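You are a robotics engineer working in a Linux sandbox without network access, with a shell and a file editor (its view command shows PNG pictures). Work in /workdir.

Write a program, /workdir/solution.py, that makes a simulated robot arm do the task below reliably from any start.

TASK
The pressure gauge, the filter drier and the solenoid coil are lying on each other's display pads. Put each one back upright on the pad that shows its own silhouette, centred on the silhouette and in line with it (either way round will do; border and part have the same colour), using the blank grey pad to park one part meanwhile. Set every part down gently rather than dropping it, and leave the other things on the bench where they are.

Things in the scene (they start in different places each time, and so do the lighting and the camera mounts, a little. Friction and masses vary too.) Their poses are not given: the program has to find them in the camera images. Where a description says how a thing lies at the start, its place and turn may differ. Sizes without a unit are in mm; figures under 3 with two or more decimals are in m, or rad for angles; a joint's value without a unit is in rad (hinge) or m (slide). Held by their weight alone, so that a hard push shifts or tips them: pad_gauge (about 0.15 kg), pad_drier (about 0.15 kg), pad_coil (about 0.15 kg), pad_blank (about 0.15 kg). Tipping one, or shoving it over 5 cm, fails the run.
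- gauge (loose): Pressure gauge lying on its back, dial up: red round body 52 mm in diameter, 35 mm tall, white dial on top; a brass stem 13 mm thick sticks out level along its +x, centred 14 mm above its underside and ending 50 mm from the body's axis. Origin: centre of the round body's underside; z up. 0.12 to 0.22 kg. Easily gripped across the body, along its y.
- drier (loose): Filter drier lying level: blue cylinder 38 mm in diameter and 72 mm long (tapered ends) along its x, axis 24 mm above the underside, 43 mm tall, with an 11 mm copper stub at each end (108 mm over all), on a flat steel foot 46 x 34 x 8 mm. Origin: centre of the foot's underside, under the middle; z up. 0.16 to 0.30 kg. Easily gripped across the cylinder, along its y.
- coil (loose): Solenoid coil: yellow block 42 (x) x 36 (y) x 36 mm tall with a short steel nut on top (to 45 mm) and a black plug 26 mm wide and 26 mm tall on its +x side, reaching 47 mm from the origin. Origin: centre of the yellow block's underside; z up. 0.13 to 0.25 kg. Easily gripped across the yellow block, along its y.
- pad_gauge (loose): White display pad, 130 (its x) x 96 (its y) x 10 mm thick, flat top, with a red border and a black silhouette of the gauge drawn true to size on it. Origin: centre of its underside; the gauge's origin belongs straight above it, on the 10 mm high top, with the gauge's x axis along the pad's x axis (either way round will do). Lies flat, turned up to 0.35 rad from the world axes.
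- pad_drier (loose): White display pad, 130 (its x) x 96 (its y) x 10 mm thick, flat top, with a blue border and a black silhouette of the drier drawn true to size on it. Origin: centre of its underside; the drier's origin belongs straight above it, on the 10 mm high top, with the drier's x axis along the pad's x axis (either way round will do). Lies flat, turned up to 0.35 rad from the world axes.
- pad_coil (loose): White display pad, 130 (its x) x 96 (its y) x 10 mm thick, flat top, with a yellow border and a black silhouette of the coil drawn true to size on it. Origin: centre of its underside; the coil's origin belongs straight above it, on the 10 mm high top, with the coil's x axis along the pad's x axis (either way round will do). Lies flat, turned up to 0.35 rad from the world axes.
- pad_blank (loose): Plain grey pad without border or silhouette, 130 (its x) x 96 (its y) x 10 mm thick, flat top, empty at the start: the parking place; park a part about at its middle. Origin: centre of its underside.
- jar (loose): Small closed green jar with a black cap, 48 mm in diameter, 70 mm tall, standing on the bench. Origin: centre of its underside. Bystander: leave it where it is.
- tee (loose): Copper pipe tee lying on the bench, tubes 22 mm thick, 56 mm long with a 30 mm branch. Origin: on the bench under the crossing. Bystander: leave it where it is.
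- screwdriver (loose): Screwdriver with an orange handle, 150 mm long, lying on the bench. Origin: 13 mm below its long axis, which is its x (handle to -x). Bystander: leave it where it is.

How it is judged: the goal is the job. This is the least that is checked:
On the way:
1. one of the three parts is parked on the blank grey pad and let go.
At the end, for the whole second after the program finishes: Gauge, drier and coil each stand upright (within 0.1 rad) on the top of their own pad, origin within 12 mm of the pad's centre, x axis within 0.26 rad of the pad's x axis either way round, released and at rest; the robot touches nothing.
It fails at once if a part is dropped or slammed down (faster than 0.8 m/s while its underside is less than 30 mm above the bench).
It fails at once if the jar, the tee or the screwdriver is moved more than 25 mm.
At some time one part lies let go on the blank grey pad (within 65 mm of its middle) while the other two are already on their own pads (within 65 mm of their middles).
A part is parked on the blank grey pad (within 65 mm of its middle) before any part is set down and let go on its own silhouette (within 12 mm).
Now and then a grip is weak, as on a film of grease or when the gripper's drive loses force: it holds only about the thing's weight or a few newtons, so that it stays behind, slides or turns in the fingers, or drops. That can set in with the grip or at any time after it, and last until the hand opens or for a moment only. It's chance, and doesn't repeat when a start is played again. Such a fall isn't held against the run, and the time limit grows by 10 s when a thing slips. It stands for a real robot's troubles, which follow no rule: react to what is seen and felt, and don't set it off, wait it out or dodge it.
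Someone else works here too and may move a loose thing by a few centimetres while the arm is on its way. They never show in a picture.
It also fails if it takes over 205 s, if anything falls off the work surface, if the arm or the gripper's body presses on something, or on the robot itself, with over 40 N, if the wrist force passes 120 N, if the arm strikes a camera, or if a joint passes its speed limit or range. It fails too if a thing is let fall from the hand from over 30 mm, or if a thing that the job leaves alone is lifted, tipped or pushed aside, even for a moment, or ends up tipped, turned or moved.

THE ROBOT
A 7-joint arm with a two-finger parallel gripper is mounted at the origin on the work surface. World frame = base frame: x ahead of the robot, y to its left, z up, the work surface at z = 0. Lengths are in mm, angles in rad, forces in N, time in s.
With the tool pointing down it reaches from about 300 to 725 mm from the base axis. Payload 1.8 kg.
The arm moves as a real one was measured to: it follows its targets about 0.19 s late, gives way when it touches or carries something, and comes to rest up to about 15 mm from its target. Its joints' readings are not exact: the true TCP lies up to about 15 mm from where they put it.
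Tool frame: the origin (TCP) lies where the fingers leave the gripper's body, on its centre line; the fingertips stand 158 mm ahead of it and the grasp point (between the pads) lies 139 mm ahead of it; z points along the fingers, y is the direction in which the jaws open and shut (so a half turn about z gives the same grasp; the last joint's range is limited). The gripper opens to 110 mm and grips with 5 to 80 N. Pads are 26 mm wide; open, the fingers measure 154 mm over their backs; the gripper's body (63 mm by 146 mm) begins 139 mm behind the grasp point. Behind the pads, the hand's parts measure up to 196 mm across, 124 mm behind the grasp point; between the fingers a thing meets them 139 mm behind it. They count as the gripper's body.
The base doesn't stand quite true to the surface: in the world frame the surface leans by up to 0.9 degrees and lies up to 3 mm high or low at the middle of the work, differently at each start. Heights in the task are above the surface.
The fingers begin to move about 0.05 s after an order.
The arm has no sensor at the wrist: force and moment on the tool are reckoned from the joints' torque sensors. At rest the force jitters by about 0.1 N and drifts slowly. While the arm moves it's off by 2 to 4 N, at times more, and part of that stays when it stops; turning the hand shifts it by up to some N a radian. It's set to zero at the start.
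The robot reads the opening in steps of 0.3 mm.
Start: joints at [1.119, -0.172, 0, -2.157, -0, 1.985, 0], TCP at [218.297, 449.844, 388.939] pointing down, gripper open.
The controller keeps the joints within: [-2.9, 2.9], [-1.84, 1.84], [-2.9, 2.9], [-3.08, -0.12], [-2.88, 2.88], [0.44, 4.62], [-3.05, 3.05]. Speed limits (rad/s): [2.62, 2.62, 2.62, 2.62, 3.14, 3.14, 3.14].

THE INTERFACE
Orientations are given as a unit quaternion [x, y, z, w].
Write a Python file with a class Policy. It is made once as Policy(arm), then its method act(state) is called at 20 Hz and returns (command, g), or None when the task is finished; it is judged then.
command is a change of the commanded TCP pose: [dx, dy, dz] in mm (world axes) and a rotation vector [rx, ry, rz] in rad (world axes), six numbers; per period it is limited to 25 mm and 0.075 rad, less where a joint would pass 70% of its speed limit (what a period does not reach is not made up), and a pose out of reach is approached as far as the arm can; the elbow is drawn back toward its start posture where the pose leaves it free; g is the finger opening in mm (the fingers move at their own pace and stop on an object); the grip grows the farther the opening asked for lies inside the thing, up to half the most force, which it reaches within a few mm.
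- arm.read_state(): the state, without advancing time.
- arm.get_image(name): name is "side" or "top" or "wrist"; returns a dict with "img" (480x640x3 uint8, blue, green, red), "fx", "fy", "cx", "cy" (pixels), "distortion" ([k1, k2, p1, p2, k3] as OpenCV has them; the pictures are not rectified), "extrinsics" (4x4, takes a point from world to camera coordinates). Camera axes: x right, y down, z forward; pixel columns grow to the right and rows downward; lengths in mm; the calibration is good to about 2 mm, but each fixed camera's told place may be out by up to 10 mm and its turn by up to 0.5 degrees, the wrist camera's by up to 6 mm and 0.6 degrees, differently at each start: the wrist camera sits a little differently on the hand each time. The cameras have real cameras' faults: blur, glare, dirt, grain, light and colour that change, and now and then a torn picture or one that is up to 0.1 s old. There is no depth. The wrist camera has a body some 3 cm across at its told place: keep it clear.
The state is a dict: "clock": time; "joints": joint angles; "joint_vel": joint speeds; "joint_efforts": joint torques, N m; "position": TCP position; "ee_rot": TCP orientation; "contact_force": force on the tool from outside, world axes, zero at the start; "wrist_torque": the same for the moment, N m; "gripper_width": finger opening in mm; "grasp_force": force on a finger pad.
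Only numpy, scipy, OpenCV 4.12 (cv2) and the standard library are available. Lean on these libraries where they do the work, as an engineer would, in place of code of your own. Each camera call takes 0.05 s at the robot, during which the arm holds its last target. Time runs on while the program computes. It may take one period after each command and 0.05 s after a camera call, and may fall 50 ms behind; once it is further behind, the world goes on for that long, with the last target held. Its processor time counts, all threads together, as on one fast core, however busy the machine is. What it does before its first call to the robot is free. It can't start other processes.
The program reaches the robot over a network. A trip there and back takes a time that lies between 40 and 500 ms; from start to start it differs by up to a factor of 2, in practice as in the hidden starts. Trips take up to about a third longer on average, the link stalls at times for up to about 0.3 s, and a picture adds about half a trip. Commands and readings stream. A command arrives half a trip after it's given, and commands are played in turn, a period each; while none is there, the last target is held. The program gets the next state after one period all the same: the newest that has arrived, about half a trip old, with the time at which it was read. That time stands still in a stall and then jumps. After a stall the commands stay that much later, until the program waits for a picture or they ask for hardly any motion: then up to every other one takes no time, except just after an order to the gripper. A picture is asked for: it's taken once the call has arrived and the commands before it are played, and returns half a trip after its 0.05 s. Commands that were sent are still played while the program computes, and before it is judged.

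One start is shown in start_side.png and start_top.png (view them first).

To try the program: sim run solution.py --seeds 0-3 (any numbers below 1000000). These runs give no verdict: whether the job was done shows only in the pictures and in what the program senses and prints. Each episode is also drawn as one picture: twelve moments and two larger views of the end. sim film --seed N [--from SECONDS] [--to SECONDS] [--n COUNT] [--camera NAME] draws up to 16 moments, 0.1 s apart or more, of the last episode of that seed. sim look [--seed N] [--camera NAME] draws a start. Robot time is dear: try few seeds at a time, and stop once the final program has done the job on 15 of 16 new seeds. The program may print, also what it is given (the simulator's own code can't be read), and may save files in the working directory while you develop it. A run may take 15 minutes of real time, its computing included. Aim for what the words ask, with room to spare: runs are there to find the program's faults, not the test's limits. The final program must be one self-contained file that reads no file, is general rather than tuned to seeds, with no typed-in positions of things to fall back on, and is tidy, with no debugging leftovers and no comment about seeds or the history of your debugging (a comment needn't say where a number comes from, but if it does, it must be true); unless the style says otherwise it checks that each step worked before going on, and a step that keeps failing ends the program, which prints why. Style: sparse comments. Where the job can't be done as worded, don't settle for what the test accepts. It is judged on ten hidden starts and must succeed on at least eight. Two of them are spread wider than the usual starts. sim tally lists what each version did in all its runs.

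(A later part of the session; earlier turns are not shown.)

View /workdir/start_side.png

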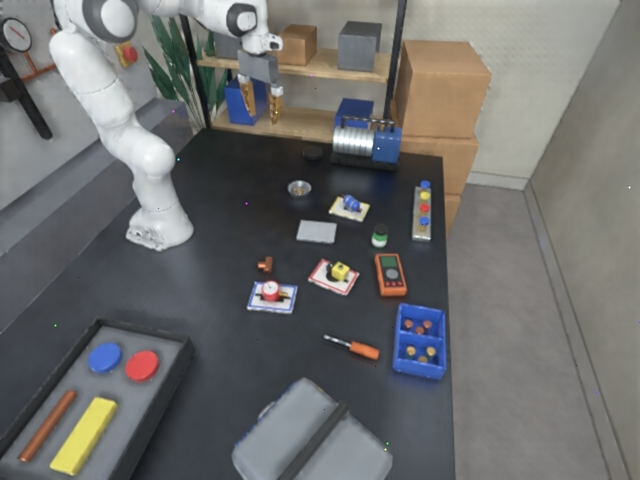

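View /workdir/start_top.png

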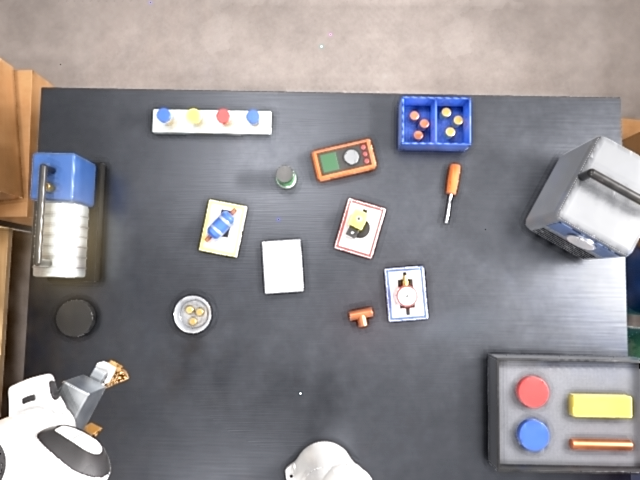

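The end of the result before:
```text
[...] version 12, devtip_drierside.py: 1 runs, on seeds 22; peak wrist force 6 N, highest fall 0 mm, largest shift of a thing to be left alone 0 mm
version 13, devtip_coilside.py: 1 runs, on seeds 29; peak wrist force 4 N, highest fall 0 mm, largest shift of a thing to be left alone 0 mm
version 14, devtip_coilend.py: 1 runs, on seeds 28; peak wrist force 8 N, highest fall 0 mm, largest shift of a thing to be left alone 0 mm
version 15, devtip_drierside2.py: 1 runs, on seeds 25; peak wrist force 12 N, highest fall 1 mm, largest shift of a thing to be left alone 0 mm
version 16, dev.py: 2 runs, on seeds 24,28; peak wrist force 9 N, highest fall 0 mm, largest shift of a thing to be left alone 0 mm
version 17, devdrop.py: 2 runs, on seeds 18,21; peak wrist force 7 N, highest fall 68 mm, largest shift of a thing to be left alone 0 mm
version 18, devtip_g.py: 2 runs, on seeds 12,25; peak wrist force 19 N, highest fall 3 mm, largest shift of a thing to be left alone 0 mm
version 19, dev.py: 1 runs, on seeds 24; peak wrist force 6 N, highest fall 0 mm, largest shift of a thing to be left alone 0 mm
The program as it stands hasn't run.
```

```bash
cd /workdir && ls -t d/*.txt | head -4; f=$(ls -t d/*.txt | head -1); grep -n -E "look|pick|FAIL|PLACED|transfer|carry|locate" $f | sed -n 1,140p | cut -c1-190
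```

```text
d/r_dca02.txt
d/r_d4646.txt
d/r_37ecd.txt
d/r_d613e.txt
2:  3.73   look 1 [561.03 281.53 111.95   0.22   0.    -0.01] err [-2.97 -9.47 -3.05  0.02] F [-2.61  0.48  0.51] w 109.9 0.0
5:  5.81   look 2 [458.93  68.33 113.16   0.28   0.02   0.01] err [-0.07 -0.67 -1.84 -0.02] F [-0.56  0.55  1.32] w 109.9 0.0
8:  8.12   look 3 [ 664.65 -140.53  111.26   -0.09   -0.01   -0.02] err [-4.35 -5.53 -3.74  0.01] F [-1.49  0.84  1.4 ] w 109.9 0.0
11: 10.14   look 4 [ 532.22 -303.06  111.23   -0.02    0.01    0.01] err [ 1.22 -3.06 -3.77 -0.02] F [-1.61  0.26  1.46] w 109.9 0.0
23: 10.14 locate ['gauge']
25: 14.72   look 5 [581.42 291.62 102.74  -0.24   0.     0.02] err [-2.84 -0.28 -2.36  0.01] F [-3.47  2.59  0.93] w 109.9 0.0
28: 14.72 pick ['gauge']
29: 16.36   look 6 [580.79 288.93  60.05  -0.28   0.02  -0.02] err [-5.23 -2.96 -0.68  0.  ] F [-1.66  2.01 -0.45] w 74.0 0.0
32: 18.20   look 7 [587.78 291.75  21.52  -0.28   0.    -0.01] err [ 2.36  0.37  0.79 -0.02] F [-1.31  1.49  2.99] w 74.0 0.0
33: 19.22   look 8 [588.27 291.34  21.44  -0.27   0.    -0.02] err [ 2.85 -0.04  0.7  -0.02] F [-1.96  1.18  5.32] w 49.0 40.0
35: 19.22 carry ['gauge', 'blank']
36: 24.53   look 9 [ 538.67 -309.99   84.32   -0.02    0.     -0.01] err [-3.72 -0.12 -5.51 -0.01] F [-2.37  0.51 -0.53] w 49.0 40.0
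39: 26.23   look 10 [ 542.46 -306.96   44.46   -0.01    0.02    0.01] err [-4.79  2.29  0.16 -0.  ] F [-1.75  0.86 -1.  ] w 49.0 40.0
41: 28.61   look 11 [ 551.06 -307.95   25.41   -0.01   -0.      0.02] err [4.04 0.63 9.11 0.  ] F [-3.31  2.18  3.85] w 49.0 40.0
42: 28.97 locate ['gauge']
44: 30.99   look 12 [ 552.1  -306.99  103.82    0.     -0.01    0.  ] err [ 5.67  1.04 -1.3  -0.02] F [-0.65  0.51  1.03] w 109.9 0.0
47: 35.05   look 13 [ 570.92 -287.23  101.9     0.63    0.58    0.01] err [-0.43  3.27 -5.38  0.01] F [-1.76  1.1   2.91] w 69.9 0.0
48: 36.53   look 14 [ 564.95 -290.32   78.85    0.63    0.62    0.02] err [-6.41  0.18  1.57  0.01] F [-2.05  0.36  0.67] w 69.9 0.0
49: 37.87   look 15 [ 565.77 -300.54   63.84    0.62    0.61   -0.01] err [ 3.6  -3.48  3.06  0.  ] F [-0.4   1.45  3.  ] w 69.9 0.0
50: 39.57   look 16 [ 548.04 -314.37   23.83    0.62    0.61   -0.01] err [ 4.7  -3.83 -3.1   0.  ] F [-2.07 -0.58  2.69] w 69.9 0.0
51: 40.73   look 17 [ 544.38 -312.21   25.7     0.62    0.61   -0.  ] err [ 1.95 -1.01  0.41  0.  ] F [-1.56 -0.92  2.22] w 69.9 0.0
52: 41.74   look 18 [ 544.17 -312.05   25.25    0.62    0.6    -0.  ] err [ 1.75 -0.86 -0.04  0.  ] F [-1.83 -0.76  2.36] w 49.0 39.9
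53: 47.57   look 19 [ 547.57 -309.96   53.9     0.61   -0.57    0.01] err [-2.2  -4.02 -7.23 -0.01] F [-0.13  0.4  -2.03] w 49.0 39.9
54: 49.59   look 20 [ 545.66 -300.38   33.64    0.62   -0.6     0.02] err [-4.11  5.55  0.51 -0.  ] F [-1.74  0.92  1.28] w 49.0 39.9
55: 50.70   look 21 [ 546.53 -300.47   33.31    0.62   -0.61    0.02] err [-3.24  5.47  5.17 -0.  ] F [-2.39  1.03  2.55] w 49.0 39.9
57: 52.76 transfer ['gauge', 'blank']
58: 52.76 locate ['gauge']
60: 56.06   look 22 [ 546.47 -304.52  102.83    0.03   -0.02    0.01] err [ 0.37  4.05 -2.29  0.01] F [-1.82  2.97  2.59] w 109.9 0.0
63: 56.06 pick ['gauge']
65: 58.88   look 23 [ 535.63 -317.34  124.02   -0.95   -0.01   -0.01] err [ 1.05 -5.01 -6.03  0.02] F [0.51 0.77 1.54] w 53.0 0.0
66: 60.53   look 24 [ 529.05 -311.18   87.7    -0.96    0.02   -0.02] err [-5.53  1.14  2.65  0.01] F [-1.13  0.93  2.93] w 53.0 0.0
67: 62.34   look 25 [ 533.05 -311.89   40.21   -0.97    0.     -0.  ] err [-1.53  0.44  1.16  0.  ] F [-1.87  0.41  2.44] w 53.0 0.0
68: 63.42   look 26 [ 534.41 -312.24   39.75   -0.97    0.     -0.  ] err [-0.18  0.08  2.71  0.  ] F [-2.47  0.72  2.52] w 53.0 0.0
69: 64.57   look 27 [ 534.49 -312.17   39.75   -0.97    0.      0.  ] err [-0.09  0.15  2.7   0.  ] F [-2.78  0.76  3.49] w 32.9 40.0
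70: 68.71   look 28 [ 533.54 -312.71   58.21   -0.98    0.01    0.69] err [-5.4  -3.36 -8.71 -0.01] F [-0.43  0.8  -0.39] w 32.9 40.0
71: 70.66   look 29 [ 534.54 -303.16   40.52   -0.96    0.01    0.72] err [-4.39  6.18  1.6   0.01] F [-0.71 -0.32  1.28] w 32.9 40.0
72: 71.78   look 30 [ 535.12 -302.81   40.21   -0.96    0.01    0.73] err [-3.82  6.54  6.29  0.01] F [-0.96 -0.19  3.6 ] w 32.9 40.0
73: 72.88   look 31 [ 535.79 -302.65   39.97   -0.96    0.01    0.73] err [-3.15  6.69 11.05  0.01] F [-1.87 -0.23  5.72] w 32.9 39.9
74: 74.97 locate ['gauge']
75: 78.55   look 32 [ 535.51 -299.13  102.95   -0.96   -0.      0.02] err [-0.21  3.78 -2.14  0.01] F [-0.52  1.2   1.27] w 109.9 0.0
78: 78.55 pick ['gauge']
80: 82.50   look 33 [ 533.18 -332.57  103.2    -1.1     0.55    0.01] err [-12.63  11.96  -4.44   0.01] F [-0.72  0.33  2.11] w 69.9 0.0
81: 84.16   look 34 [ 530.48 -327.21   64.87   -1.11    0.58   -0.  ] err [ 0.    0.   -0.22  0.  ] F [-1.61  2.41  2.63] w 69.9 0.0
82: 86.00   look 35 [ 540.31 -326.41   31.55   -1.13    0.55   -0.  ] err [  9.1  -11.95   4.93  -0.01] F [-1.24  2.09  6.99] w 69.9 0.0
83: 87.24   look 36 [ 526.91 -310.66   18.27   -1.14    0.6    -0.02] err [-3.82  2.81 -6.67 -0.03] F [-1.28  0.85  3.39] w 69.9 0.4
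84: 88.29   look 37 [ 527.04 -310.78   18.37   -1.14    0.6    -0.02] err [-3.69  2.68 -6.57 -0.02] F [-1.9   1.13  3.92] w 49.0 40.2
85: 94.08   look 38 [ 538.83 -327.19   44.59   -1.11   -0.6    -0.01] err [ 4.28 -5.83 -9.35  0.01] F [-1.33  0.7  -0.75] w 49.0 39.9
86: 96.04   look 39 [ 532.9  -323.19   34.28   -1.12   -0.6    -0.  ] err [-1.65 -1.83  8.33  0.  ] F [-2.03  2.22  6.23] w 49.0 40.0
87: 98.09 locate ['gauge']
88:101.21   look 40 [ 531.74 -321.02  101.96   -1.13   -0.05   -0.  ] err [ 0.96 -7.1  -3.11 -0.01] F [-2.37  1.91  0.99] w 109.9 0.0
91:101.21 pick ['gauge']
93:104.90   look 41 [ 528.59 -312.83  123.4     0.42   -0.02   -0.  ] err [ 6.53 -1.89 -6.89 -0.01] F [-0.57  0.47  0.14] w 53.0 0.0
94:106.58   look 42 [ 519.25 -306.93   87.74    0.42   -0.      0.02] err [-2.8   4.01  2.45 -0.01] F [-1.67  1.38  2.78] w 53.0 0.0
95:108.35   look 43 [ 522.09 -308.34   40.14    0.43   -0.01    0.01] err [ 0.03  2.6   0.85 -0.  ] F [-2.48  0.3   1.33] w 53.0 0.0
96:109.45   look 44 [ 522.97 -309.49   40.      0.43   -0.01    0.  ] err [ 0.92  1.45  2.71 -0.  ] F [-1.86  0.94  1.21] w 53.0 0.0
97:110.44   look 45 [ 522.96 -309.74   39.99    0.43   -0.      0.  ] err [ 0.9  1.2  2.7 -0. ] F [-2.02  1.2   2.29] w 32.9 39.9
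98:114.57   look 46 [ 530.41 -309.77   53.09    0.45   -0.02   -0.69] err [  6.16   5.97 -13.57   0.03] F [-0.23  0.92 -0.87] w 32.9 39.9
99:116.42   look 47 [ 523.92 -313.41   43.27    0.44   -0.01   -0.72] err [-0.33  2.33  4.61  0.01] F [-0.77  1.84  3.86] w 32.9 39.9
100:118.42 locate ['gauge']
101:122.06   look 48 [ 524.34 -314.19  101.97    0.42   -0.02   -0.01] err [ 1.48  0.09 -3.07 -0.01] F [-1.55  1.24  1.33] w 109.9 0.0
104:122.06 pick ['gauge']
105:124.99   look 49 [ 519.51 -308.26   64.45   -0.9     0.      0.01] err [-0.05 -5.44  2.83  0.03] F [-0.26  0.38  2.22] w 74.0 0.0
108:128.94   look 50 [ 527.03 -291.03   60.89    0.98   -0.02    0.01] err [ 5.86 10.21 -0.72 -0.04] F [-1.55  0.49  1.84] w 74.0 0.0
111:132.80   look 51 [ 514.52 -312.62   60.64   -0.88    0.01   -0.  ] err [ -5.95 -10.18  -0.98   0.04] F [-0.81  1.66  1.7 ] w 74.0 0.0
114:134.49   look 52 [ 521.58 -300.34   60.27   -0.93    0.01    0.  ] err [ 1.38  1.12 -1.35 -0.  ] F [-1.81 -0.47  1.14] w 74.0 0.0
117:136.44   look 53 [ 521.58 -297.95   21.61   -0.93    0.02    0.  ] err [ 0.98  3.23 -0.01 -0.01] F [-1.72 -0.54  1.62] w 74.0 0.0
118:137.44   look 54 [ 521.9  -297.87   21.54   -0.93    0.02    0.01] err [ 1.31  3.32 -0.07 -0.01] F [-1.65 -0.16  3.39] w 49.2 40.0
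120:137.44 carry ['gauge', 'blank']
121:140.31   look 55 [ 547.61 -304.45   67.85   -0.01   -0.04    0.01] err [ 4.25  4.51 -6.13 -0.02] F [-2.12  1.06  1.03] w 48.4 28.5
124:141.82   look 56 [ 538.57 -306.36   42.38    0.01    0.      0.01] err [-2.08  2.57 -1.1   0.01] F [-1.43  1.17  0.65] w 48.4 28.5
126:144.18   look 57 [ 538.78 -308.26   22.      0.02    0.01    0.01] err [-1.7   0.34  6.52  0.01] F [-3.    0.76  3.6 ] w 48.4 28.5
127:145.31   look 58 [ 539.53 -308.81   21.48    0.02    0.01    0.  ] err [-0.95 -0.22 11.    0.01] F [-3.53  1.2   5.55] w 48.7 28.5
128:145.66 locate ['gauge']
129:147.68   look 59 [ 548.25 -312.25  103.01    0.02   -0.03   -0.01] err [ 6.33 -3.44 -2.1  -0.01] F [-1.23  0.42  1.1 ] w 109.9 0.0
132:147.68 PLACED ('gauge', 'blank') [-0.67  0.13  0.   -3.14  0.    0.  ]
```

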